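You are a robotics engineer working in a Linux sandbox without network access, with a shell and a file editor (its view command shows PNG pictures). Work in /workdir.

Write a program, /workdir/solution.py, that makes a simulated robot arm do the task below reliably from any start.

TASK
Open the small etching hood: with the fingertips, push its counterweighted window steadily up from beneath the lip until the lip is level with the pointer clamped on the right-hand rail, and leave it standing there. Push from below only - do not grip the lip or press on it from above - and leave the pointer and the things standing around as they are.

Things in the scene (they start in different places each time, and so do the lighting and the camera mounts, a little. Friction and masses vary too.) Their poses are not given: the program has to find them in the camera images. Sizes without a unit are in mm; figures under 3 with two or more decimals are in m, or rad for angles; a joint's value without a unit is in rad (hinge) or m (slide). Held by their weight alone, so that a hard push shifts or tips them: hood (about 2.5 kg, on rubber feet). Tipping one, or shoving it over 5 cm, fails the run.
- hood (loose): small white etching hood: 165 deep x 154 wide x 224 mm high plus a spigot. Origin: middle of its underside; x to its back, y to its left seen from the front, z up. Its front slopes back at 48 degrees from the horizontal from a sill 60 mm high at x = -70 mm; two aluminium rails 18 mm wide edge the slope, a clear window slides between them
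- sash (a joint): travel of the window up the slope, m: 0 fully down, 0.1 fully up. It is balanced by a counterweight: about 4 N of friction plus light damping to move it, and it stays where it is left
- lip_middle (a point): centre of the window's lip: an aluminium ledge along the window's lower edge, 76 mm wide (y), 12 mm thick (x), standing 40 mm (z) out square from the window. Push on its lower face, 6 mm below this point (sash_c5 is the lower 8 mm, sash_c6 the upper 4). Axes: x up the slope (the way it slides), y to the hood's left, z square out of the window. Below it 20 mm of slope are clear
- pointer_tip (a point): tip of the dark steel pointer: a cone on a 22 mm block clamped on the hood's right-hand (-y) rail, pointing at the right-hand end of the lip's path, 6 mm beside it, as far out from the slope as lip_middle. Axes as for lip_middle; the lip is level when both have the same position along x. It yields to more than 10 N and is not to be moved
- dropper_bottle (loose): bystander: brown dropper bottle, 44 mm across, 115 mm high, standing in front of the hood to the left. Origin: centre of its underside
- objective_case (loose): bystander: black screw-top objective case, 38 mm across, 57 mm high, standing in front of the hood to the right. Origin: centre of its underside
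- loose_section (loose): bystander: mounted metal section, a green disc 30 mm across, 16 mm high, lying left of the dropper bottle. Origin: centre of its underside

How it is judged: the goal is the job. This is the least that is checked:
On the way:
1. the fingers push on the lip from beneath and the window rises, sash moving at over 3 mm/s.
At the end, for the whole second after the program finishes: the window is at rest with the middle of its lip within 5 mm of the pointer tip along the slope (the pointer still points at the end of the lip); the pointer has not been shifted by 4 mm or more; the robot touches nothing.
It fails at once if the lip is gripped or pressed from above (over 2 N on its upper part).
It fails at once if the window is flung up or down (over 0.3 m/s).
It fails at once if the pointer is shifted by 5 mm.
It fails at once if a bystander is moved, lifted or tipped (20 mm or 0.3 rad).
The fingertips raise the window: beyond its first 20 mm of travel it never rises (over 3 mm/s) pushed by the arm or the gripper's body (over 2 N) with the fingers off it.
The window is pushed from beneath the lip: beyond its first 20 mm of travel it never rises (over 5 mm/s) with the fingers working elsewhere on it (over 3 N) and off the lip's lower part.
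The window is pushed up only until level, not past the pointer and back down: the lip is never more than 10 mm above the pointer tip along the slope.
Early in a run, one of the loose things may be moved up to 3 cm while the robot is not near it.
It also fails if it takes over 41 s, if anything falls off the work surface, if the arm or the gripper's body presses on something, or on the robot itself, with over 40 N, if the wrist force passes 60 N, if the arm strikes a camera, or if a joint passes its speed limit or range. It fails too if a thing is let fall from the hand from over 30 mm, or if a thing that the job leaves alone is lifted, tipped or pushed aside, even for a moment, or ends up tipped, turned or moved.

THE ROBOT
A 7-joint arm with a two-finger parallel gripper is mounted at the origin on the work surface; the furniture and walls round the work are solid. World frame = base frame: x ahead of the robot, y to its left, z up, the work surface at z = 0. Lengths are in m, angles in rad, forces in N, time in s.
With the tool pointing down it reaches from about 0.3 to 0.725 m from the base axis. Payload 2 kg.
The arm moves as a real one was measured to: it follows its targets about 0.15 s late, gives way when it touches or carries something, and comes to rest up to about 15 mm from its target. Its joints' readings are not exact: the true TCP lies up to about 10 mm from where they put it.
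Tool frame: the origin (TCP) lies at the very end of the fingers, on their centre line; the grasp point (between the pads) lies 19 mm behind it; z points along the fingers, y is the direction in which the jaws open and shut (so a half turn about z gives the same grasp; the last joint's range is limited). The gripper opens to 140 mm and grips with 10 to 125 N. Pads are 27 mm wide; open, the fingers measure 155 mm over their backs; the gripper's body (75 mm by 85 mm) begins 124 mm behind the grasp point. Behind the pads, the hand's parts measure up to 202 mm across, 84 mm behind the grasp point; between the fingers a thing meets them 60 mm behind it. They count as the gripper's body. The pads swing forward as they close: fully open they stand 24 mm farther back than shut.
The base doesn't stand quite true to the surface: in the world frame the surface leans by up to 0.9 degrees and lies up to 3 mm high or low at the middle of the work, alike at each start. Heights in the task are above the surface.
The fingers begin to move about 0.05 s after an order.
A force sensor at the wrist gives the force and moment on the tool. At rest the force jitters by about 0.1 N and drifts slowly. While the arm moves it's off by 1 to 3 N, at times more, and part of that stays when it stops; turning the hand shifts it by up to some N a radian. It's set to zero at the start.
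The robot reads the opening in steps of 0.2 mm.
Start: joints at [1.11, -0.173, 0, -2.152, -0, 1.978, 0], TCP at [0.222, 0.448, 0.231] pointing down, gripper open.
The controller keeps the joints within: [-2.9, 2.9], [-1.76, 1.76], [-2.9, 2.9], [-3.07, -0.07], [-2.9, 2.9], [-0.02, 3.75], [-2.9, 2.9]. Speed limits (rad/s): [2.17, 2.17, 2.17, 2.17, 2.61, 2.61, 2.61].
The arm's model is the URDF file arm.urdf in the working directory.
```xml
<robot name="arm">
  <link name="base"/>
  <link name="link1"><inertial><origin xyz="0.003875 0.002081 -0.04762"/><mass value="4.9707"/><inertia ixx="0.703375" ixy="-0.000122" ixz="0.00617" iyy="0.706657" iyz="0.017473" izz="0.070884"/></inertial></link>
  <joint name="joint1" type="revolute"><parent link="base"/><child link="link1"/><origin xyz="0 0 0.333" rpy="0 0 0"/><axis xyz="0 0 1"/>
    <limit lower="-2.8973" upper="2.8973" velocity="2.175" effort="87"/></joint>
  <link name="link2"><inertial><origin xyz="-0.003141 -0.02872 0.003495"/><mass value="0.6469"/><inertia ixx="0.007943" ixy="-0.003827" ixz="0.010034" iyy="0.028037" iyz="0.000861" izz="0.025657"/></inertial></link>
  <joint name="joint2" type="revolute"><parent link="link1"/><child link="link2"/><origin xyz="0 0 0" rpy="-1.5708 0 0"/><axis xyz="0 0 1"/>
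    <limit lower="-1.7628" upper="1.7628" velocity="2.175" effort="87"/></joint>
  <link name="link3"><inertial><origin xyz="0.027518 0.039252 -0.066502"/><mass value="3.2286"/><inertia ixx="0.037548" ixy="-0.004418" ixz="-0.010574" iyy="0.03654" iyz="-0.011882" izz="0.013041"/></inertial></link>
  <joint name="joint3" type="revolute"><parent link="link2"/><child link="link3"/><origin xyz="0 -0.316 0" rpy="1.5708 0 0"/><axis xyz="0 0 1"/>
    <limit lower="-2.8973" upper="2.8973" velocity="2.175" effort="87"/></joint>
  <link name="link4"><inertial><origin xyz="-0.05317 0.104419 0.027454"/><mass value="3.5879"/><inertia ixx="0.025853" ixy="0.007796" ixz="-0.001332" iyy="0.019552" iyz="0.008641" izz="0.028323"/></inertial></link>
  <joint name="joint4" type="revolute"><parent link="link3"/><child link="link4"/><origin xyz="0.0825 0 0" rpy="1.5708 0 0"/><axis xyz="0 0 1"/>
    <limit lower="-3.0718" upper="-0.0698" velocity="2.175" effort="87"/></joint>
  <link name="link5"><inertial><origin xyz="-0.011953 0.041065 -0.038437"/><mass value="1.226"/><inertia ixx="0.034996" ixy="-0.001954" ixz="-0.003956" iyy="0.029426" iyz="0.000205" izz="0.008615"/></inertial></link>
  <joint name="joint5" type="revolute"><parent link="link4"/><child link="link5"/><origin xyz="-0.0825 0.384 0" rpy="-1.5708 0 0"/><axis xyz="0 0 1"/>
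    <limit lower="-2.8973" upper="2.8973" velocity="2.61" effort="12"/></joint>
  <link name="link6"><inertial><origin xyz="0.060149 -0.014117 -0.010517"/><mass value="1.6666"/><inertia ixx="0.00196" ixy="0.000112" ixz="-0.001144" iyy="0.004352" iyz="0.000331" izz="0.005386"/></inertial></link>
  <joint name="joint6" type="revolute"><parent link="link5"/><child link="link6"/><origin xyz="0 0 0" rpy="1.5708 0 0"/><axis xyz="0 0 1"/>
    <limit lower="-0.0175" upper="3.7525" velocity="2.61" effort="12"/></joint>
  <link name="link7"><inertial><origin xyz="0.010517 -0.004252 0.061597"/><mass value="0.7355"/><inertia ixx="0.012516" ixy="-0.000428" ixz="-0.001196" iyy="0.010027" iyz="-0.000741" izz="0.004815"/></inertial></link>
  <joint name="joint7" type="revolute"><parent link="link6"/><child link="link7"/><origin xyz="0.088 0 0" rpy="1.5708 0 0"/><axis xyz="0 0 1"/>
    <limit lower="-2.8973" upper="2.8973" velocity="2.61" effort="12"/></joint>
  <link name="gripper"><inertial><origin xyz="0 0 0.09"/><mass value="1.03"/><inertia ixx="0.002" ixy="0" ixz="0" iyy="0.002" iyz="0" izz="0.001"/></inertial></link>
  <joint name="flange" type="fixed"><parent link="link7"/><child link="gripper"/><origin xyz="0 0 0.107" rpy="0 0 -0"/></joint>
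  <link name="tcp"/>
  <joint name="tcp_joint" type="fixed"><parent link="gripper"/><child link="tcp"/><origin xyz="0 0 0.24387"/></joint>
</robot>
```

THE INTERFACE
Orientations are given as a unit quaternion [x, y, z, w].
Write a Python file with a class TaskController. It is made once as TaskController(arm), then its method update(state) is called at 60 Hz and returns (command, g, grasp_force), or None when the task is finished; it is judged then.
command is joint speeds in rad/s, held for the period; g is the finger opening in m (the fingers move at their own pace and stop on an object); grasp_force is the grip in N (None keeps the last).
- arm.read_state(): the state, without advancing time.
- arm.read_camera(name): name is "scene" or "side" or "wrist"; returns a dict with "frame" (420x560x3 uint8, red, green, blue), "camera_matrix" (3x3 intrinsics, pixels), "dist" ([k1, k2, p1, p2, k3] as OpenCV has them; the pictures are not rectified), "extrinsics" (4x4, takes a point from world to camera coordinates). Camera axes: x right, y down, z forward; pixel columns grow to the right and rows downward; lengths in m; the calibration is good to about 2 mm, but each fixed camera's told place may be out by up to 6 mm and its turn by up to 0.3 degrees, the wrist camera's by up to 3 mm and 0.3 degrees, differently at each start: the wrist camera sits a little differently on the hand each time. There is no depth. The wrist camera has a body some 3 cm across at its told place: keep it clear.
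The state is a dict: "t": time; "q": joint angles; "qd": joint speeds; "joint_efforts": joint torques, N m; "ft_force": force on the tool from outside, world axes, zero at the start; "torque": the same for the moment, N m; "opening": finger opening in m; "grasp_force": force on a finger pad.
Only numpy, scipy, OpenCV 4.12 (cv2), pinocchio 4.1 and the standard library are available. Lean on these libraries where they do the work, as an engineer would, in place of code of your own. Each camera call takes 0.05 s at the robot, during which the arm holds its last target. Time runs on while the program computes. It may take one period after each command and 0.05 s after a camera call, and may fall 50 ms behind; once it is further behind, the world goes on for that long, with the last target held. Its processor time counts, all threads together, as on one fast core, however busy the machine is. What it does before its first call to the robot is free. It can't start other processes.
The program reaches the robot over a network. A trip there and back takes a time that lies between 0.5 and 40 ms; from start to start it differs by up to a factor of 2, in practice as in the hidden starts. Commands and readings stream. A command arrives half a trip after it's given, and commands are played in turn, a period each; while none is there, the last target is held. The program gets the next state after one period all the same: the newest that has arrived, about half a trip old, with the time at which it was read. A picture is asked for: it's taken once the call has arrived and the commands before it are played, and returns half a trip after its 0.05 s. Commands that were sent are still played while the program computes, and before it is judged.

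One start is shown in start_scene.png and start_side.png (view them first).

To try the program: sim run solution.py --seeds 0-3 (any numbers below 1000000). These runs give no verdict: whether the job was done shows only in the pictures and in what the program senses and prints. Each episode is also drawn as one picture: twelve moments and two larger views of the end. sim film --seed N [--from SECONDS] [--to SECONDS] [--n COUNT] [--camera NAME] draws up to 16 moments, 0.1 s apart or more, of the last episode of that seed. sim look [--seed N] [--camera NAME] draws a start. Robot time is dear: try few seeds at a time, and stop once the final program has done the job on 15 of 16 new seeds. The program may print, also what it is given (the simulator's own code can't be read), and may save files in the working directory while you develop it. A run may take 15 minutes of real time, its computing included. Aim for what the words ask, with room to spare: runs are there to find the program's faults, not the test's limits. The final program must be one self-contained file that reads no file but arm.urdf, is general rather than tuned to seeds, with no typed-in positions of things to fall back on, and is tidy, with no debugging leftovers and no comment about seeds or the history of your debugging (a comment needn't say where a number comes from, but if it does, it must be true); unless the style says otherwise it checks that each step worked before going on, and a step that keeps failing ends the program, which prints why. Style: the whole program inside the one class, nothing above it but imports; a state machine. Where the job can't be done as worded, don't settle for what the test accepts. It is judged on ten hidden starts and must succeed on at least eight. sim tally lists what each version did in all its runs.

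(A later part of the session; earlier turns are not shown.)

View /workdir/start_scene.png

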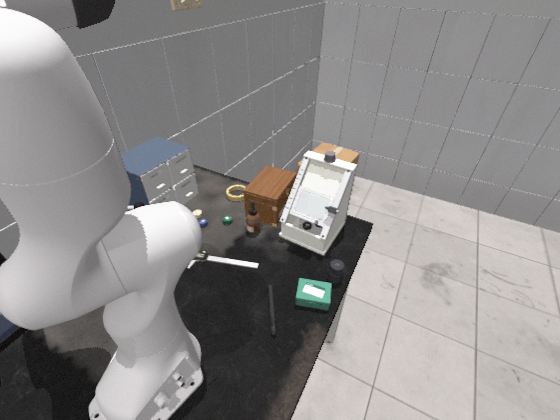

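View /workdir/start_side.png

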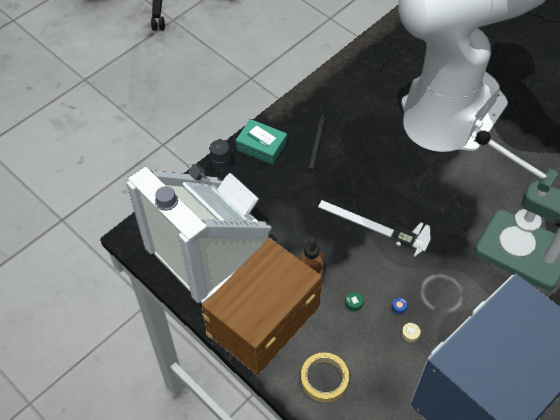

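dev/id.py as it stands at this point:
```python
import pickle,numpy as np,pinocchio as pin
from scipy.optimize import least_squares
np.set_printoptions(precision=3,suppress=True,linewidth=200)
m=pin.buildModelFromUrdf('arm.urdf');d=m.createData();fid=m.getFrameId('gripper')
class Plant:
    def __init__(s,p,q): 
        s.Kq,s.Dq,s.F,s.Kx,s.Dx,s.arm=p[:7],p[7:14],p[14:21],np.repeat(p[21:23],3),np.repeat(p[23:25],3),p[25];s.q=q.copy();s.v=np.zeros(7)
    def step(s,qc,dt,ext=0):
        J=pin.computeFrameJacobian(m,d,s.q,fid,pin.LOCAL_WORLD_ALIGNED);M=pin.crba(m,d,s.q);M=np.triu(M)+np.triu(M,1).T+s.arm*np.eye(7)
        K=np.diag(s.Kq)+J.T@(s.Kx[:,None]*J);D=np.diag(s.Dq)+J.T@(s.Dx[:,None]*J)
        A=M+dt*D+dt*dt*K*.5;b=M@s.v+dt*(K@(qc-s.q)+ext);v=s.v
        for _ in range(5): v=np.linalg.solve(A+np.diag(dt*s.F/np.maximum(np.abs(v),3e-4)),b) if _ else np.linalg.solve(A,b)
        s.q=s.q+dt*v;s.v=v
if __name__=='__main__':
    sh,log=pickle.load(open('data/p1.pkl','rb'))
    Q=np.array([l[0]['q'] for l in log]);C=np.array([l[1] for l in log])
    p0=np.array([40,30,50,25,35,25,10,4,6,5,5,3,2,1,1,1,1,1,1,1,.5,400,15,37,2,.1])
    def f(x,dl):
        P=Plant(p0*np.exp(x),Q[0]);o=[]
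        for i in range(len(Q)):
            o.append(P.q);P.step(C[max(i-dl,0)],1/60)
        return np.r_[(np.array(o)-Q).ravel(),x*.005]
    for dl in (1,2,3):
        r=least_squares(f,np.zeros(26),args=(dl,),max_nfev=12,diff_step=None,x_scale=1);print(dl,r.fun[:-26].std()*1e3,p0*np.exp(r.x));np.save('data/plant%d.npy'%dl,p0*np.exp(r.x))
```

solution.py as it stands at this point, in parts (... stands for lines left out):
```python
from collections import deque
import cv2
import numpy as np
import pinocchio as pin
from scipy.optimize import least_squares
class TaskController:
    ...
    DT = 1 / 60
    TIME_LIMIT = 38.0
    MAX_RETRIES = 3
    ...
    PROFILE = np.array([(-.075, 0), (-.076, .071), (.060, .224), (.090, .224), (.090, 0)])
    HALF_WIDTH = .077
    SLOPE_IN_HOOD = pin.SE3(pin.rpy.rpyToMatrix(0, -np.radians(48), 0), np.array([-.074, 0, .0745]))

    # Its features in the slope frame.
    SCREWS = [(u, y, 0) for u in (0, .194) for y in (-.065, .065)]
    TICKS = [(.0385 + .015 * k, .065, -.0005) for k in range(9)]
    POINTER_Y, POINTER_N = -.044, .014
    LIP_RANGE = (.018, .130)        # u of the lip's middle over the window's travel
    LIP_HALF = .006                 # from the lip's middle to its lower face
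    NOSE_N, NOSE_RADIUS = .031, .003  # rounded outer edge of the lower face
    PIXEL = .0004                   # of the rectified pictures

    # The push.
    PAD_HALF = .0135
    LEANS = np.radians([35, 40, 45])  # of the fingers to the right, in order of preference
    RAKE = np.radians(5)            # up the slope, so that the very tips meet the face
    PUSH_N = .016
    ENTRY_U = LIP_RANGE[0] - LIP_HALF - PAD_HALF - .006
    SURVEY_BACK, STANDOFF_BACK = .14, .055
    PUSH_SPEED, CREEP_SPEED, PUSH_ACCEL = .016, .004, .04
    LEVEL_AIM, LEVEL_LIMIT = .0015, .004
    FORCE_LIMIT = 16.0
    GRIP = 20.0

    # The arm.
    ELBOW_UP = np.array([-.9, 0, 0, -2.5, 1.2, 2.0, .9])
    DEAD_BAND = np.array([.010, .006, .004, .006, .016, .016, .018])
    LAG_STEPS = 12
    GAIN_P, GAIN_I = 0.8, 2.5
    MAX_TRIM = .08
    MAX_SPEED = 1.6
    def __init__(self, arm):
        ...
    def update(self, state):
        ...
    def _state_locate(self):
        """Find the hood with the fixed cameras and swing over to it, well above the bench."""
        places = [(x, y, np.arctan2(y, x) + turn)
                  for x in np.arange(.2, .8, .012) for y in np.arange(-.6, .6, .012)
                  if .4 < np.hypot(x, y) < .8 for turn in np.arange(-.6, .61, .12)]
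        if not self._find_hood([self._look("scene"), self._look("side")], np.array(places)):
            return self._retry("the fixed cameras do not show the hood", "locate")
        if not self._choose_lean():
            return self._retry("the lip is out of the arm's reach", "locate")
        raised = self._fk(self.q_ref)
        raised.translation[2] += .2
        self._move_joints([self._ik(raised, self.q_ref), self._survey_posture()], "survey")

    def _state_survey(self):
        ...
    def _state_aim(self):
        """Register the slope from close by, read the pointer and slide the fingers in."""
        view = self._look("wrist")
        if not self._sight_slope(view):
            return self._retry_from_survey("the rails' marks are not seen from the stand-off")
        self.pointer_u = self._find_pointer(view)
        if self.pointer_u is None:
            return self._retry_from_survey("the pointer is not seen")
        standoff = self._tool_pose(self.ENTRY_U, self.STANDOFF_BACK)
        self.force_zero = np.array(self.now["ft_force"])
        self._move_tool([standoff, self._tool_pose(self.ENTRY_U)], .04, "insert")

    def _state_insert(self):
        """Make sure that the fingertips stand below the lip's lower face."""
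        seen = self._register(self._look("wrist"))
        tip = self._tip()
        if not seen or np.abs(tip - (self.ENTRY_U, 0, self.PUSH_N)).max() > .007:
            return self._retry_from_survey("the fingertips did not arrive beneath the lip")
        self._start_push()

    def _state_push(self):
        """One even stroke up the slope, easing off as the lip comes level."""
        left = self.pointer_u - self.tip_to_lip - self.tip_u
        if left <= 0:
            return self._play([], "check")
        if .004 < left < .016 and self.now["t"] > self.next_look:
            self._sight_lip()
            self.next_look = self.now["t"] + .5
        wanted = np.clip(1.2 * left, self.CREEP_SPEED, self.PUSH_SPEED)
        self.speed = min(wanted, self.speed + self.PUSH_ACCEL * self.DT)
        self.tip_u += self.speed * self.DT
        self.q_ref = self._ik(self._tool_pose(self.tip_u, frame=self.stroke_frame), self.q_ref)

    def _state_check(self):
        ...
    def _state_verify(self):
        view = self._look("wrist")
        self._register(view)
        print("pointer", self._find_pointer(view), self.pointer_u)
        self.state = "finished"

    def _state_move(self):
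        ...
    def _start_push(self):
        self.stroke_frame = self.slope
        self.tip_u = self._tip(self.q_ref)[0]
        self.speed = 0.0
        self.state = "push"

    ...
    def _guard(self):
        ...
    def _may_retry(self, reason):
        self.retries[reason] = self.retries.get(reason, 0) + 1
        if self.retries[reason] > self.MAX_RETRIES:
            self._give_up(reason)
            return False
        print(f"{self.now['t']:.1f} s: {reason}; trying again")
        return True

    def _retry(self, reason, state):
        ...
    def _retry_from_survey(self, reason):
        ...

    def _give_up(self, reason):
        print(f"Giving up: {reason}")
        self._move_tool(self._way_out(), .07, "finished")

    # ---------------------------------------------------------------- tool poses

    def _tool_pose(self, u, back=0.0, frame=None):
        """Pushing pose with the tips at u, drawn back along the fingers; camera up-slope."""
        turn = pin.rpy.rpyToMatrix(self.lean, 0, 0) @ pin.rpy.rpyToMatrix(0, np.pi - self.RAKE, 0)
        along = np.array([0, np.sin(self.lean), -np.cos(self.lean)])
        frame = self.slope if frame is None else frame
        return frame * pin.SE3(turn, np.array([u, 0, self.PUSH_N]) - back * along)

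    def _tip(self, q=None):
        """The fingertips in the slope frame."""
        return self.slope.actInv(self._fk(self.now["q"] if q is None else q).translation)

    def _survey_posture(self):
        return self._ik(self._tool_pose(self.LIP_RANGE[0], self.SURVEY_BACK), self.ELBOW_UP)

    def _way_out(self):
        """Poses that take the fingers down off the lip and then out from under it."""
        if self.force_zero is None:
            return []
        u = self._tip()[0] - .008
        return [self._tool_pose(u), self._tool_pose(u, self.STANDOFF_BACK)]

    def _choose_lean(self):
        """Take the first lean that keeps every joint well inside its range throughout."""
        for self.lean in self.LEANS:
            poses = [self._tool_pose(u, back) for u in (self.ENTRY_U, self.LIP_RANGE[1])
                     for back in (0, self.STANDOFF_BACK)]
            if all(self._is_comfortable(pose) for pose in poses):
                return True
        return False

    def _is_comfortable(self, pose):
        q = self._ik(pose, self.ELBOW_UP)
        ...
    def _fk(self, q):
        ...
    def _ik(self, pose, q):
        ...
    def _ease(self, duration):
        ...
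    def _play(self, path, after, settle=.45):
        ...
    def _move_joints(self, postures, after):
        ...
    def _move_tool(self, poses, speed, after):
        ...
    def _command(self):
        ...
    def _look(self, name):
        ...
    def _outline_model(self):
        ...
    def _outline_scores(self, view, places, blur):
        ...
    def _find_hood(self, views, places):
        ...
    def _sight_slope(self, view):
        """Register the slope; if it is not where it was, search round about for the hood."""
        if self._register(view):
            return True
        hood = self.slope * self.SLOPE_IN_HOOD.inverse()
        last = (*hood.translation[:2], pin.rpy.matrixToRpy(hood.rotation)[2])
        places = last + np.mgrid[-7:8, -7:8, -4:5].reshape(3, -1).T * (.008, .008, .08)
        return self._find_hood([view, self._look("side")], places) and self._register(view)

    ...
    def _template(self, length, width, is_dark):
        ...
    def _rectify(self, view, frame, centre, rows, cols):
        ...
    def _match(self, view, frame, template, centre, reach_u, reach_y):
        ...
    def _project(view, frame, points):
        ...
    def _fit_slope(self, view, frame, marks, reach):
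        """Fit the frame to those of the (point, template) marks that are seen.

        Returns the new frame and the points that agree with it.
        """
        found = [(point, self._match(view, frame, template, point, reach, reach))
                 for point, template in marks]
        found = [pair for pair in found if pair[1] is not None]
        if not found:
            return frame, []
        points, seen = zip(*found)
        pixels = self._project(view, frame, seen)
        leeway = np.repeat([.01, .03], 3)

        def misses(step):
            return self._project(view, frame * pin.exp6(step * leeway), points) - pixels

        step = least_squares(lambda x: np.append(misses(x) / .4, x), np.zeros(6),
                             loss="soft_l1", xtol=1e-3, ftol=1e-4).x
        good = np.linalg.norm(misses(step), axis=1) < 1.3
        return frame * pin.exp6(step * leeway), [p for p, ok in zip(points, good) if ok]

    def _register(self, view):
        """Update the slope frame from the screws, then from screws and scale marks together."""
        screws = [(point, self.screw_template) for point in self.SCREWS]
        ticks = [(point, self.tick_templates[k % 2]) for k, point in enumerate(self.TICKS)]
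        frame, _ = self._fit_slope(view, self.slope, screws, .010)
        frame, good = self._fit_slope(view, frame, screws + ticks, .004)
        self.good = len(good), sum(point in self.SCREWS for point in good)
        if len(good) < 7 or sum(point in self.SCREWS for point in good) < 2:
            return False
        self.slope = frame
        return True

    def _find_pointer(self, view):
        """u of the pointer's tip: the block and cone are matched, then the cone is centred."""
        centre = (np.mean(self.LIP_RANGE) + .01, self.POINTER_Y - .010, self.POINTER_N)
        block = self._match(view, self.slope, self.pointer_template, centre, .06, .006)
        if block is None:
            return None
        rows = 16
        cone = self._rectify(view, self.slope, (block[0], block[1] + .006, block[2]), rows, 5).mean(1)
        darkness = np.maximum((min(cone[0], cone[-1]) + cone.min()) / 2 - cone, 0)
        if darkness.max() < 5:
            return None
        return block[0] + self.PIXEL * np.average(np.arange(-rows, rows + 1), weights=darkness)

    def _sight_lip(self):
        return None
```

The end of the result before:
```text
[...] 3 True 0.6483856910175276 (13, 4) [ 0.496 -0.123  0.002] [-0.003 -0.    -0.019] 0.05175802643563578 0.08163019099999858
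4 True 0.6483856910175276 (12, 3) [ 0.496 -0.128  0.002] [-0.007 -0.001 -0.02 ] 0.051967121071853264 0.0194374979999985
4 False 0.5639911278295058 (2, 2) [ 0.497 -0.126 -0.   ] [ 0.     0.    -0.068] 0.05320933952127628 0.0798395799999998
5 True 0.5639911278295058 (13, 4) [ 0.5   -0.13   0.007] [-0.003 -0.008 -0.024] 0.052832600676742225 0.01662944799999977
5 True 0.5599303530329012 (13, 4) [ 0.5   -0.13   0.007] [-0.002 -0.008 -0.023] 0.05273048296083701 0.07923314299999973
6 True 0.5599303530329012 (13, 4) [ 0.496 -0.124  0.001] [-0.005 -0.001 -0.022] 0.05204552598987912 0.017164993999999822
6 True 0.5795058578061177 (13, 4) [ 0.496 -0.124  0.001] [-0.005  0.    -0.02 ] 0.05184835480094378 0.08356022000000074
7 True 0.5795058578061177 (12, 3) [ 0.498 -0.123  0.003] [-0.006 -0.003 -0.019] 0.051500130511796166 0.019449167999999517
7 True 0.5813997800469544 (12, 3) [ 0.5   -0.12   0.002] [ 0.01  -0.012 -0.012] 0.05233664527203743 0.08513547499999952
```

```bash
cd /workdir; python3 - <<'E'
s=open('solution.py').read()
s=s.replace("np.repeat([.01, .03], 3)","np.repeat([.01, .012], 3)").replace("[35, 40, 45]","[35, 40, 45, 50]")
s=s.replace("""                     for back in (0, self.STANDOFF_BACK)]
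""","""                     for back in (0, self.STANDOFF_BACK)]
            poses.append(self._tool_pose(self.LIP_RANGE[0], self.SURVEY_BACK))
""")
open('solution.py','w').write(s)
E
cat > dev/t2.py <<'E'
import sys;sys.path[:0]=['.','dev']
from solution import *
from id import Plant,m,d
np.set_printoptions(precision=1,suppress=True,linewidth=200)
def sim(x,y,yaw,ptr=.08,dl=3,fr=1,verb=False,**kw):
    true=pin.SE3(pin.rpy.rpyToMatrix(0,0,yaw),np.array([x,y,0]))*TaskController.SLOPE_IN_HOOD
    W={'lip':.025}
    class C(TaskController):
        def _look(s,n):return None
        def _find_hood(s,v,p):s.slope=true;return True
        def _register(s,v):return True
        def _find_pointer(s,v):return ptr
        def _sight_lip(s): s.tip_to_lip=W['lip']-s._tip()[0];return W['lip']
    for k,v in kw.items():setattr(C,k,v)
    c=C(None);p=np.load('data/plant3.npy');p[14:21]*=fr;q=np.array([1.11,-.173,0,-2.152,0,1.978,0]);P=Plant(p,q);qc=[q]*dl;t=0;L=[];ext=0;clr=[9,9,9]
    while True:
        r=c.update(dict(t=t,q=P.q,ft_force=np.zeros(3)))
        if r is None:break
        qc.append(qc[-1]+r[0]/60);T=c._fk(P.q);tip=true.actInv(T.translation)
        if c.state=='move' and c.after=='survey':
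            h=(true*c.SLOPE_IN_HOOD.inverse()).actInv(T.translation);clr[0]=min(clr[0],np.linalg.norm(np.maximum(np.abs(h-[0,0,.12])-[.1,.08,.13],0)))
        clr[1]=min([clr[1]]+[np.linalg.norm(c.data.oMi[j].translation-[-.125,-.37,.626]) for j in (4,5,7)]);clr[2]=min(clr[2],np.hypot(*c.data.oMi[7].translation[:2]))
        pen=tip[0]+.0195-W['lip'] if tip[2]<.034 else 0
        if pen>.001:W['lip']+=pen-.001;pen=.001
        J=pin.computeFrameJacobian(m,d,P.q,m.getFrameId('tcp'),pin.LOCAL_WORLD_ALIGNED)[:3]
        P.step(qc[-1-dl],1/60,J.T@(-true.rotation[:,0]*max(pen,0)*4500));t+=1/60
        L.append((t,c.state+':'+str(c.after),tip*1e3,c._tip(c.q_ref)*1e3,W['lip']*1e3))
    if verb:
        for l in L[400::12]:print(round(l[0],1),*l[1:4],round(l[4],1))
    push=[l for l in L if l[1].startswith('push')];ins=[l for l in L if l[1].endswith('move:insert')]
    print((x,y,yaw),'lean',round(np.degrees(c.lean or 0)),'t',round(t,1),'err',round((W['lip']-ptr)*1e3,1),'dev',*( [np.abs([l[2]-l[3] for l in z]).max(0) for z in (ins,push)] if push else []),np.array(clr)*100)
if __name__=='__main__':
    sim(.51,-.15,-.05,verb=True)
    for a in [(.48,-.1,-.25),(.48,-.2,-.25),(.56,-.1,.12),(.56,-.2,.12),(.47,-.08,-.3)]:sim(*a)
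    for dl in (2,5):
        for fr in (.5,1.6): sim(.51,-.15,-.05,dl=dl,fr=fr)
E
python3 dev/t2.py
```

```text
pointer 0.08 0.08
6.7 move:aim [ -1.2 -43.9  79.8] [ -4.6 -37.1  69. ] 25.0
6.9 move:aim [ -5.1 -36.2  68.7] [ -6.9 -32.6  62.6] 25.0
7.1 move:aim [ -7.3 -32.5  62.3] [ -7.5 -31.6  61.1] 25.0
7.3 move:aim [ -7.6 -32.7  60.9] [ -7.5 -31.5  61.1] 25.0
7.5 move:aim [ -7.5 -32.8  60.5] [ -7.5 -31.5  61.1] 25.0
7.7 move:insert [ -7.5 -32.6  60.2] [ -7.5 -31.5  61.1] 25.0
7.9 move:insert [ -7.6 -32.5  60.2] [ -7.5 -31.5  61.1] 25.0
8.1 move:insert [ -7.6 -32.5  60.1] [ -7.5 -31.5  61. ] 25.0
8.3 move:insert [ -7.6 -32.3  60.1] [ -7.5 -30.5  59.6] 25.0
8.5 move:insert [ -7.6 -31.1  59.6] [ -7.5 -27.4  55.2] 25.0
8.7 move:insert [ -6.9 -25.7  56.7] [ -7.5 -22.2  47.8] 25.0
8.9 move:insert [ -6.9 -20.   48.3] [ -7.5 -15.8  38.5] 25.0
9.1 move:insert [ -7.7 -14.1  38.3] [-7.5 -9.3 29.3] 25.0
9.3 move:insert [-7.5 -8.  29.2] [-7.5 -4.1 21.9] 25.0
9.5 move:insert [-7.8 -3.3 22. ] [-7.5 -1.  17.4] 25.0
9.7 move:insert [-8.  -0.9 17.6] [-7.5 -0.  16. ] 25.0
9.9 move:insert [-7.8 -0.7 16. ] [-7.5 -0.  16. ] 25.0
10.1 move:insert [-7.8 -0.9 15.5] [-7.5 -0.  16. ] 25.0
10.3 push:insert [-7.9 -0.8 15.2] [-7.5  0.  16. ] 25.0
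10.5 push:insert [-7.8 -0.9 15.1] [-6.3  0.  16. ] 25.0
10.7 push:insert [-5.9 -2.6 14.6] [-3.6  0.  16. ] 25.0
10.9 push:insert [-2.  -4.5 13.8] [-0.4  0.  16. ] 25.0
11.1 push:insert [ 0.8 -2.7 13.8] [ 2.8  0.  16. ] 25.0
11.3 push:insert [ 4.  -2.5 14.4] [ 6.  0. 16.] 25.0
11.5 push:insert [ 6.2 -1.8 14.8] [ 9.2  0.  16. ] 25.0
11.7 push:insert [ 6.6 -0.6 14.6] [12.4  0.  16. ] 25.1
11.9 push:insert [ 9.1  0.3 14.8] [15.6  0.  16. ] 27.6
12.1 push:insert [14.3 -0.1 15.7] [18.8  0.  16. ] 32.8
12.3 push:insert [17.2  0.1 15.9] [22.  0. 16.] 35.7
12.5 push:insert [20.1 -0.  15.6] [25.2  0.  16. ] 38.6
12.7 push:insert [23.9 -0.2 15.6] [28.4  0.  16. ] 42.4
12.9 push:insert [27.  -0.  15.8] [31.6  0.  16. ] 45.5
13.1 push:insert [30.2 -0.1 15.9] [34.8  0.  16. ] 48.7
13.3 push:insert [33.4 -0.1 15.9] [38.  0. 16.] 51.9
13.5 push:insert [36.6 -0.  16. ] [41.2  0.  16. ] 55.1
13.7 push:insert [39.8 -0.  16. ] [44.4  0.  16. ] 58.3
13.9 push:insert [43.   0.  16.1] [47.6  0.  16. ] 61.5
14.1 push:insert [46.2  0.1 16.1] [50.6  0.  16. ] 64.7
14.3 push:insert [49.3  0.1 16.1] [53.  0. 16.] 67.8
14.5 push:insert [51.9  0.1 16.1] [54.9  0.  16. ] 70.4
14.7 push:insert [54.   0.1 16.1] [56.4  0.  16. ] 72.5
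14.9 push:insert [55.7  0.  16. ] [57.5  0.  16. ] 74.2
15.1 push:insert [57.1 -0.  16. ] [58.4  0.  16. ] 75.6
15.3 push:insert [58.2 -0.  15.9] [59.2  0.  16. ] 76.7
15.5 push:insert [59.2 -0.  15.9] [60.  0. 16.] 77.7
15.7 push:insert [60.1 -0.  15.9] [60.8  0.  16. ] 78.6
15.9 push:insert [60.9 -0.1 15.9] [61.6  0.  16. ] 79.4
16.1 move:check [61.7 -0.  15.9] [61.7  0.  16. ] 80.2
16.3 move:check [62.1  0.1 15.9] [61.7  0.  16. ] 80.6
16.5 move:verify [62.3  0.1 15.9] [61.5  0.  16. ] 80.8
16.7 move:verify [61.8 -0.5 16.1] [58.2  0.  16. ] 80.8
16.9 move:verify [60.3 -1.4 17.5] [54.5  0.  16. ] 80.8
17.1 move:verify [56.9  0.6 18.1] [54.3 -0.1 16.1] 80.8
17.3 move:verify [56.6  1.  18.3] [54.3 -1.2 17.7] 80.8
17.5 move:verify [57.5  1.6 19.4] [54.3 -4.5 22.4] 80.8
17.7 move:verify [56.7 -4.3 22.6] [54.3 -9.8 30. ] 80.8
17.9 move:verify [ 57.7 -12.4  30.6] [ 54.3 -16.3  39.3] 80.8
18.1 move:verify [ 58.2 -18.8  40.6] [ 54.3 -22.7  48.5] 80.8
18.3 move:verify [ 56.4 -24.5  49.4] [ 54.3 -27.8  55.7] 80.8
18.5 move:verify [ 55.6 -28.7  56.3] [ 54.3 -30.7  59.8] 80.8
18.7 move:verify [ 55.6 -30.8  60.2] [ 54.3 -31.5  61. ] 80.8
18.9 move:verify [ 55.  -31.   61.5] [ 54.3 -31.5  61.1] 80.8
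19.1 move:verify [ 54.8 -30.8  61.9] [ 54.3 -31.5  61.1] 80.8
(0.51, -0.15, -0.05) lean 35 t 19.2 err 0.8 dev [0.9 4.8 9.9] [6.8 4.5 2.3] [ 1.2 31.2 37.7]
pointer 0.08 0.08
(0.48, -0.1, -0.25) lean 45 t 19.4 err 0.7 dev [1.6 6.5 9.1] [7.2 3.  3.2] [ 4.2 31.6 29.7]
pointer 0.08 0.08
(0.48, -0.2, -0.25) lean 35 t 19.5 err 0.1 dev [1.7 5.3 9.9] [7.6 3.1 2.6] [ 2.6 27.9 33.5]
pointer 0.08 0.08
(0.56, -0.1, 0.12) lean 35 t 18.9 err 1.0 dev [0.5 4.8 9.7] [6.5 4.6 1.8] [ 0.9 33.  42.7]
pointer 0.08 0.08
(0.56, -0.2, 0.12) lean 35 t 19.1 err 1.0 dev [0.4 4.8 9.4] [5.7 3.6 1. ] [ 0.  28.6 48.9]
0.0 s: the lip is out of the arm's reach; trying again
0.5 s: the lip is out of the arm's reach; trying again
1.0 s: the lip is out of the arm's reach; trying again
Giving up: the lip is out of the arm's reach
(0.47, -0.08, -0.3) lean 50 t 1.9 err -55.0 dev [900.   41.8  50. ]
pointer 0.08 0.08
(0.51, -0.15, -0.05) lean 35 t 19.2 err 0.5 dev [0.5 5.1 8.5] [6.8 4.  1.1] [ 0.8 31.4 37.8]
pointer 0.08 0.08
(0.51, -0.15, -0.05) lean 35 t 19.3 err 0.2 dev [ 0.9  4.2 10.5] [6.8 4.3 3.2] [ 1.7 31.1 37.7]
pointer 0.08 0.08
(0.51, -0.15, -0.05) lean 35 t 19.2 err 0.7 dev [ 1.5  5.2 10.5] [7.3 4.7 1.3] [ 0.8 31.4 37.7]
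pointer 0.08 0.08
(0.51, -0.15, -0.05) lean 35 t 19.2 err 0.4 dev [ 1.8  6.1 13. ] [7.1 5.3 3.5] [ 1.7 31.1 37.7]
```

```bash
cd /workdir; python3 - <<'E'
s=open('solution.py').read()
def rep(a,b):
    global s
    assert s.count(a)==1,a
    s=s.replace(a,b)
rep("""        raised = self._fk(self.q_ref)
        raised.translation[2] += .2
        self._move_joints([self._ik(raised, self.q_ref), self._survey_posture()], "survey")
""","""        survey = self._survey_posture()
        self._move_joints([self._raised(self.q_ref), self._raised(survey), survey], "survey")
""")
rep("""    def _way_out(self):""","""    def _raised(self, q):
        pose = self._fk(q)
        pose.translation[2] = max(pose.translation[2], self.SWING_HEIGHT)
        return self._ik(pose, q)

    def _way_out(self):""")
rep("    PUSH_SPEED, CREEP","    SWING_HEIGHT = .36\n    PUSH_SPEED, CREEP")
rep("self._tip()[0] - .008","self._tip()[0] - .012")
rep("    NOSE_N, NOSE_RADIUS = .031, .003  # rounded outer edge of the lower face","    NOSE_N = .031                   # rounded outer edge of the lower face")
rep("""        seen = self._register(self._look("wrist"))
        tip = self._tip()
        if not seen or np.abs(tip - (self.ENTRY_U, 0, self.PUSH_N)).max() > .007:
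""","""        seen = self._sight_slope(self._look("wrist"))
        if not seen or np.abs(self._tip() - (self.ENTRY_U, 0, self.PUSH_N)).max() > .007:
""")
rep("self._tool_pose(self.tip_u, frame=self.stroke_frame)","self._tool_pose(self.tip_u)")
rep("        self.stroke_frame = self.slope\n","")
rep("back=0.0, frame=None)","back=0.0)")
rep("""        frame = self.slope if frame is None else frame
        return frame * pin""","        return self.slope * pin")
rep("""        if self._register(view):
            return True
        hood = self.slope * self.SLOPE_IN_HOOD.inverse()
        last = (*hood.translation[:2], pin.rpy.matrixToRpy(hood.rotation)[2])
        places = last + np.mgrid[-7:8, -7:8, -4:5].reshape(3, -1).T * (.008, .008, .08)
        return self._find_hood([view, self._look("side")], places) and self._register(view)
""","""        frame = self._register(view)
        if frame is None:
            hood = self.slope * self.SLOPE_IN_HOOD.inverse()
            last = (*hood.translation[:2], pin.rpy.matrixToRpy(hood.rotation)[2])
            places = last + np.mgrid[-7:8, -7:8, -4:5].reshape(3, -1).T * (.008, .008, .08)
            if self._find_hood([view, self._look("side")], places):
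                frame = self._register(view)
        if frame is not None:
            self.slope = frame
        return frame is not None
""")
rep('"""Update the slope frame from the screws, then from screws and scale marks together."""','"""The slope frame as this picture shows it, or None: screws first, then all marks."""')
rep("""            return False
        self.slope = frame
        return True

    def _find_pointer(self, view):""","""            return None
        return frame

    def _find_pointer(self, view, frame):""")
rep("self._match(view, self.slope, self.pointer","self._match(view, frame, self.pointer")
rep("self._rectify(view, self.slope, (block","self._rectify(view, frame, (block")
rep("self._find_pointer(view)\n","self._find_pointer(view, self.slope)\n")
rep("""        self._register(view)
        print("pointer", self._find_pointer(view), self.pointer_u)
""","""        frame = self._register(view)
        print("pointer", self._find_pointer(view, frame), self.pointer_u)
""")
rep("""    def _sight_lip(self):
        return None
""",'''    def _sight_lip(self):
        """u of the lip's middle, from its bright edge against the black fingers, or None."""
        view = self._look("wrist")
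        frame = self._register(view)
        if frame is None:
            return None
        u, y, n = frame.actInv(self._fk(self.now["q"]).translation)
        centre = (u + self.PAD_HALF, y - (self.NOSE_N - n) * np.tan(self.lean), self.NOSE_N)
        rows = 24
        profile = self._rectify(view, frame, centre, rows, 6).mean(1)
        dark = np.median(profile[:5])
        edge = np.argmax(profile > 2 * dark + 25)
        if not 5 <= edge < len(profile) - 5:
            return None
        rise = np.maximum.accumulate(profile[edge - 4:edge + 5])
        edge += np.interp((dark + rise[-1]) / 2, rise, np.arange(-4, 5))
        lip_u = centre[0] + (edge - rows) * self.PIXEL + self.LIP_HALF
        self.tip_to_lip = lip_u - self._tip()[0]
        return lip_u
''')
open('solution.py','w').write(s)
t=open('dev/t2.py').read().replace("def _register(s,v):return True","def _register(s,v):return true").replace("_find_pointer(s,v)","_find_pointer(s,v,f)").replace("verb=True","verb=False");open('dev/t2.py','w').write(t)
E
python3 dev/t2.py | grep -v ^pointer
cat > dev/wrap.py <<'E'

import pickle, os, time
_Base = TaskController
class _Arm:
    def __init__(s, arm, c): s.a, s.c = arm, c
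    def read_camera(s, n):
        d = s.a.read_camera(n); c = s.c
        c.shots.append(dict(name=n, shot=d, state=c.state, now=c.now, slope=None if c.slope is None else c.slope.homogeneous, lean=c.lean)); return d
    def read_state(s): return s.a.read_state()
class TaskController(_Base):
    def __init__(s, arm):
        s.shots = []; s.log = []; super().__init__(_Arm(arm, s)); s.last = None
    def _sight_lip(s):
        r = super()._sight_lip(); print('  t %.1f %s lip' % (s.now['t'], s.state), r and round(r*1e3, 1), 'ptr %.1f tip_to_lip %.1f' % (s.pointer_u*1e3, s.tip_to_lip*1e3)); return r
    def update(s, st):
        r = super().update(st)
        s.log.append(dict(st=st, state=s.state, after=s.after, tip=None if s.slope is None else s._tip(), ref=None if s.slope is None else s._tip(s.q_ref), f0=s.force_zero, R=None if s.slope is None else s.slope.rotation.copy()))
        if r is None:
            s._look('wrist'); s._look('side')
            h = s.slope*s.SLOPE_IN_HOOD.inverse(); print('  hood', h.translation.round(3), pin.rpy.matrixToRpy(h.rotation).round(3), 'lean', round(np.degrees(s.lean)))
            pickle.dump((s.shots, s.log), open('data/run_%03d.pkl' % len([f for f in os.listdir('data') if f.startswith('run_')]), 'wb'))
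        return r
E
cat solution.py dev/wrap.py > dev/logged.py; sim run dev/logged.py --seeds 1
```

```text
(0.51, -0.15, -0.05) lean 35 t 20.6 err 0.9 dev [1.  4.8 9.8] [6.8 4.6 2.3] [ 6.2 21.4 37.7]
(0.48, -0.1, -0.25) lean 45 t 20.8 err 0.7 dev [1.8 6.6 9.4] [7.2 3.  3.2] [ 5.5 19.3 29.7]
(0.48, -0.2, -0.25) lean 35 t 20.9 err 0.1 dev [ 1.6  5.2 10.2] [7.6 3.1 2.6] [ 6.1 16.8 33.5]
(0.56, -0.1, 0.12) lean 35 t 20.3 err 1.0 dev [0.7 4.8 9.6] [6.5 4.6 1.7] [ 6.2 29.9 42.7]
(0.56, -0.2, 0.12) lean 35 t 20.4 err 1.0 dev [0.4 4.7 9.4] [5.8 3.7 1. ] [ 6.1 28.3 49.6]
0.0 s: the lip is out of the arm's reach; trying again
0.5 s: the lip is out of the arm's reach; trying again
1.0 s: the lip is out of the arm's reach; trying again
Giving up: the lip is out of the arm's reach
(0.47, -0.08, -0.3) lean 50 t 1.9 err -55.0 dev [900.   41.8  50. ]
(0.51, -0.15, -0.05) lean 35 t 20.6 err 0.5 dev [0.5 5.1 8.5] [6.8 4.  1. ] [ 5.9 21.3 37.8]
(0.51, -0.15, -0.05) lean 35 t 20.6 err 0.2 dev [ 0.9  4.3 10.5] [6.8 4.3 3.2] [ 6.4 21.6 37.7]
(0.51, -0.15, -0.05) lean 35 t 20.6 err 0.7 dev [ 1.5  5.2 10.2] [7.3 4.8 1.3] [ 5.9 21.3 37.7]
(0.51, -0.15, -0.05) lean 35 t 20.6 err 0.4 dev [ 1.9  6.3 12.8] [7.1 5.2 3.5] [ 6.4 21.6 37.7]
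seed 1: ran (24.27 s, 0.63 s of it while the program computed)
  peaks (forces smoothed over 0.04 s; joint_speed as a share of its limit): {'wrist_N': 6.14, 'joint_speed': 0.55}
  printed:
      t 16.9 push lip 76.5 ptr 96.8 tip_to_lip 17.9
      t 17.4 push lip 83.4 ptr 96.8 tip_to_lip 17.9
      t 18.0 push lip 88.7 ptr 96.8 tip_to_lip 17.9
      t 19.8 check lip 97.1 ptr 96.8 tip_to_lip 18.2
    pointer 0.09669834649500843 0.09675069866610786
      hood [ 0.534 -0.16   0.005] [-0.004 -0.011  0.046] lean 35
seed 1 drawn, picture: /workdir/pics/film_10_1.png
1 run
```

View /workdir/pics/film_10_1.png

```bash
cd /workdir; cat > dev/v.py <<'E'
import sys,pickle,cv2,numpy as np
np.set_printoptions(precision=1,suppress=True,linewidth=200)
sh,log=pickle.load(open('data/run_%03d.pkl'%int(sys.argv[1]),'rb'))
for l in log[::12]:
    if l['f0'] is not None: print('%.1f'%l['st']['t'],l['state'],l['after'],l['tip']*1e3,l['ref']*1e3,l['R'].T@(l['st']['ft_force']-l['f0']))
W=[s for s in sh if s['name']=='wrist']
ims=[cv2.resize(s['shot']['frame'][110:290,210:400],None,fx=3,fy=3,interpolation=cv2.INTER_CUBIC) for s in W[:4]+W[-3:-1]]
cv2.imwrite('pics/z.png',np.vstack([np.hstack(ims[:3]),np.hstack(ims[3:])])[...,::-1])
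E
python3 dev/v.py 0
```

View /workdir/pics/z.png

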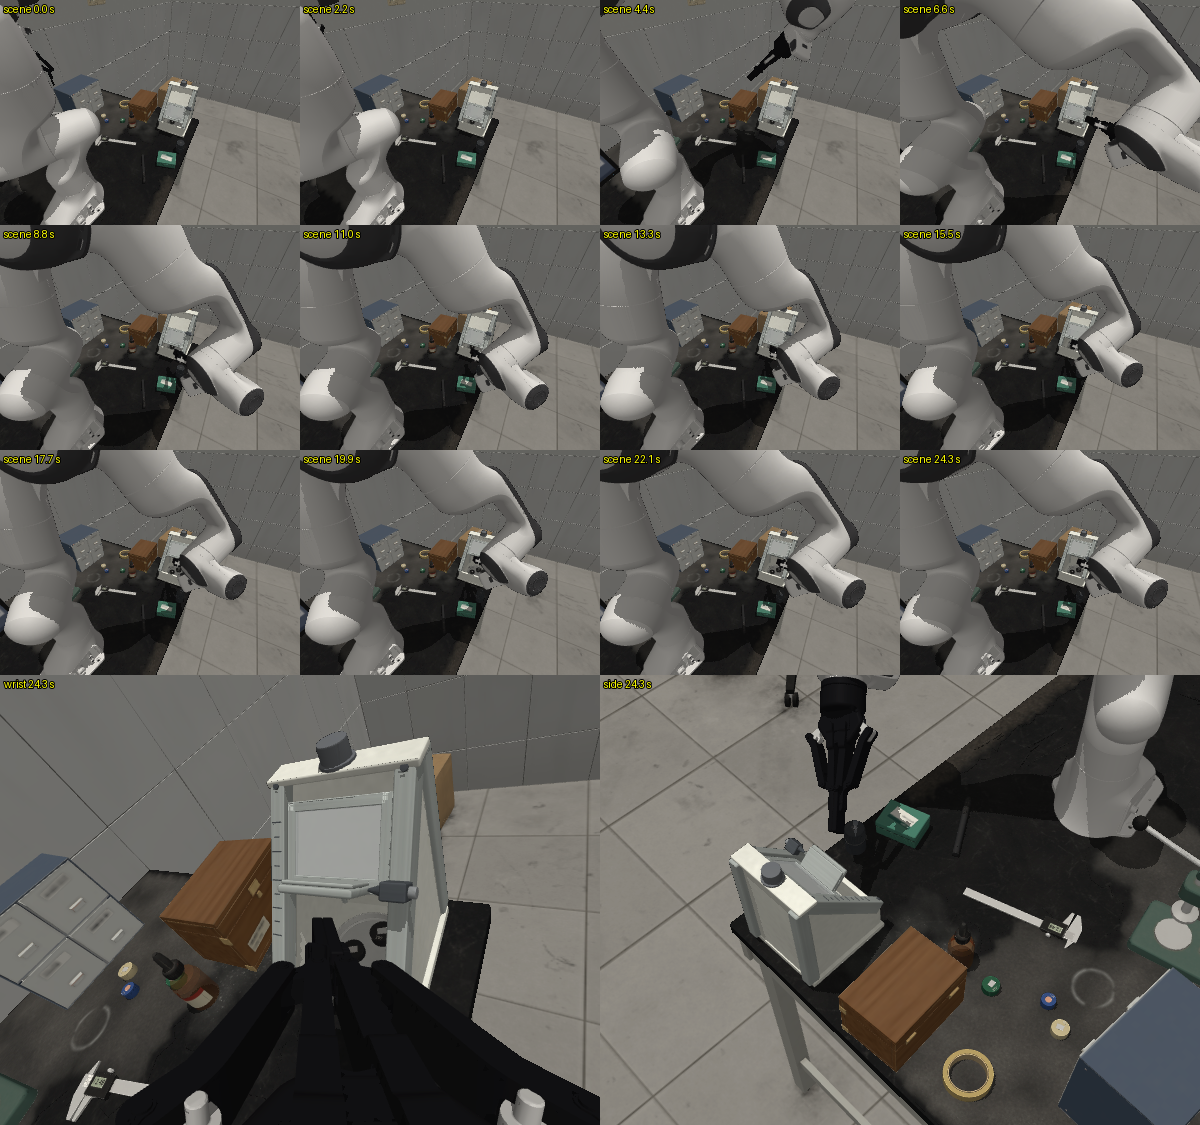

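```text
9.6 move insert [ -9.6 -33.   60.7] [ -9.2 -32.6  61. ] [ 0.2  0.  -0.1]
9.8 move insert [ -9.  -33.4  60.5] [ -8.  -31.9  61. ] [0.2 0.1 0.3]
10.0 move insert [ -7.2 -34.4  60. ] [ -7.5 -31.5  61.1] [ 0.1 -0.1 -0.1]
10.2 move insert [ -7.5 -33.5  59.8] [ -7.5 -31.1  60.4] [ 0.2 -0.   0. ]
10.4 move insert [ -8.6 -30.7  59.5] [ -7.5 -28.7  57. ] [ 0.3 -0.   0.2]
10.6 move insert [ -7.2 -26.8  57.3] [ -7.5 -24.2  50.5] [-0.1 -0.3 -0. ]
10.8 move insert [ -6.7 -22.1  50.6] [ -7.5 -18.   41.7] [0.2 0.3 0.3]
11.0 move insert [ -7.3 -15.8  42.1] [ -7.5 -11.4  32.2] [-0.   0.   0.5]
11.2 move insert [ -7.8 -10.   31.7] [-7.5 -5.6 24. ] [-0.2  0.4  0. ]
11.4 move insert [-7.5 -4.7 23.3] [-7.5 -1.8 18.5] [-0.1 -0.3 -0.2]
11.6 move insert [-7.4 -1.6 18.9] [-7.5 -0.2 16.2] [ 0.1  0.  -0.1]
11.8 move insert [-7.8 -0.4 16.8] [-7.5 -0.  16. ] [-0.  -0.2  0.2]
12.0 move insert [-7.8  0.1 16.3] [-7.5 -0.  16. ] [ 0.1 -0.1 -0.2]
12.2 move insert [-7.8 -0.  16.3] [-7.5 -0.  16. ] [ 0.1 -0.2  0. ]
12.5 push insert [-9.3  0.1 16. ] [-8.5  0.  16. ] [ 0.2 -0.   0.3]
12.7 push insert [-7.7 -1.8 15.6] [-6.3  0.  16. ] [0.1 0.5 0.6]
12.9 push insert [-3.9 -3.6 14.4] [-3.1  0.  16. ] [ 0.1 -0.  -0.2]
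13.1 push insert [-1.8 -2.  13.6] [ 0.1  0.  16. ] [-0.   0.6 -0.3]
13.3 push insert [ 1.3 -2.9 14.6] [ 3.3  0.  16. ] [0.1 0.4 0. ]
13.5 push insert [ 4.8 -2.1 15.1] [ 6.5  0.  16. ] [-2.4 -1.8  1.2]
13.7 push insert [ 4.9 -2.1 15.1] [ 9.7  0.  16. ] [-3.1 -1.2  0.7]
13.9 push insert [ 6.8 -1.9 15.2] [12.9  0.  16. ] [-4.8 -2.5 -1.5]
14.1 push insert [12.3 -2.  15.3] [16.1  0.  16. ] [-3.9 -3.1 -2.1]
14.3 push insert [14.6 -1.9 15.3] [19.3  0.  16. ] [-3.9 -2.9 -1.6]
14.5 push insert [17.3 -1.9 15.3] [22.5  0.  16. ] [-4.6 -3.3 -1.5]
14.7 push insert [22.1 -1.4 15.5] [25.7  0.  16. ] [-4.3 -3.4 -1.2]
14.9 push insert [24.4 -0.8 15.7] [28.9  0.  16. ] [-4.3 -3.3 -1.2]
15.1 push insert [27.1 -0.9 15.6] [32.1  0.  16. ] [-4.3 -3.5 -0.2]
15.3 push insert [31.7 -1.  15.6] [35.3  0.  16. ] [-4.4 -3.4 -0.8]
15.5 push insert [34.6 -1.  15.6] [38.5  0.  16. ] [-4.3 -3.8 -0.9]
15.7 push insert [38.  -1.  15.6] [41.7  0.  16. ] [-4.7 -3.9 -1.1]
15.9 push insert [41.9 -0.1 15.8] [44.9  0.  16. ] [-4.7 -3.5 -0.8]
16.1 push insert [44.7  0.7 16.1] [48.1  0.  16. ] [-4.7 -3.4 -0.7]
16.3 push insert [48.   0.6 16.1] [51.3  0.  16. ] [-4.2 -2.9 -0.7]
16.5 push insert [51.5  0.6 16.1] [54.5  0.  16. ] [-4.4 -3.1 -0.9]
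16.7 push insert [54.6  0.5 16. ] [57.7  0.  16. ] [-4.1 -3.1 -1. ]
16.9 push insert [57.8  0.4 16. ] [60.9  0.  16. ] [-4.3 -2.9 -1.3]
17.1 push insert [61.5  0.3 16. ] [64.1  0.  16. ] [-4.  -2.8 -1.5]
17.4 push insert [63.4  0.3 16. ] [67.2  0.  16. ] [-4.9 -2.9 -1.5]
17.6 push insert [68.6  0.2 16. ] [69.7  0.  16. ] [-3.9 -3.2 -1.8]
17.8 push insert [69.2  0.2 16. ] [71.7  0.  16. ] [-4.5 -2.8 -1.3]
18.1 push insert [72.2  0.1 16. ] [73.2  0.  16. ] [-4.2 -3.  -1.7]
18.2 push insert [73.7  0.1 16. ] [74.4  0.  16. ] [-3.9 -3.4 -1.8]
18.4 push insert [73.8  0.1 15.9] [75.4  0.  16. ] [-4.4 -3.1 -1.3]
18.6 push insert [75.3  0.  15.9] [76.2  0.  16. ] [-4.2 -3.2 -1.8]
18.9 push insert [76.4  0.  15.9] [77.  0. 16.] [-3.8 -3.2 -2. ]
19.1 push insert [76.6  0.  15.9] [77.8  0.  16. ] [-4.3 -3.1 -1.9]
19.2 push insert [77.9 -0.  15.9] [78.6  0.  16. ] [-3.8 -3.6 -1.9]
19.4 move check [78.6 -0.  15.9] [78.8  0.  16. ] [-4.  -3.7 -2.1]
19.6 move check [78.7 -0.  15.9] [78.8  0.  16. ] [-4.1 -3.4 -2.3]
19.9 move verify [78.9 -0.  15.9] [78.8  0.  16. ] [-4.3 -3.5 -2.2]
20.1 move verify [78.9 -0.  15.9] [76.2  0.  16. ] [-4.2 -3.6 -2.4]
20.3 move verify [76.   5.5 17.9] [70.  0. 16.] [-0.   0.5 -0.3]
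20.5 move verify [69.3  3.3 19.9] [66.9  0.  16. ] [-0.5  0.1 -0. ]
20.7 move verify [68.8  1.9 20.2] [66.8 -0.2 16.2] [ 0.6  0.  -0. ]
20.9 move verify [68.4  2.  20. ] [66.8 -1.8 18.5] [-0.1 -0.5  0. ]
21.1 move verify [71.5 -1.3 20.1] [66.8 -5.6 24. ] [ 0.2  0.2 -0.3]
21.3 move verify [69.  -9.5 23.1] [ 66.8 -11.4  32.2] [ 0.4  0.4 -0.2]
21.5 move verify [ 66.3 -15.2  31.1] [ 66.8 -18.   41.7] [-0.6  0.3 -0. ]
21.7 move verify [ 69.2 -20.2  42.3] [ 66.8 -24.2  50.5] [0.4 0.1 0.2]
21.9 move verify [ 67.  -25.8  51.4] [ 66.8 -28.7  57. ] [-0.1  0.   0.6]
22.1 move verify [ 66.7 -29.4  56.9] [ 66.8 -31.1  60.4] [0.  0.4 0. ]
22.3 move verify [ 67.7 -31.5  59.9] [ 66.8 -31.5  61.1] [0.2 0.2 0.1]
22.5 move verify [ 67.2 -31.9  60.9] [ 66.8 -31.5  61.1] [-0.   0.2  0.1]
22.7 move verify [ 67.2 -31.9  60.9] [ 66.8 -31.5  61.1] [0.  0.1 0.1]
```

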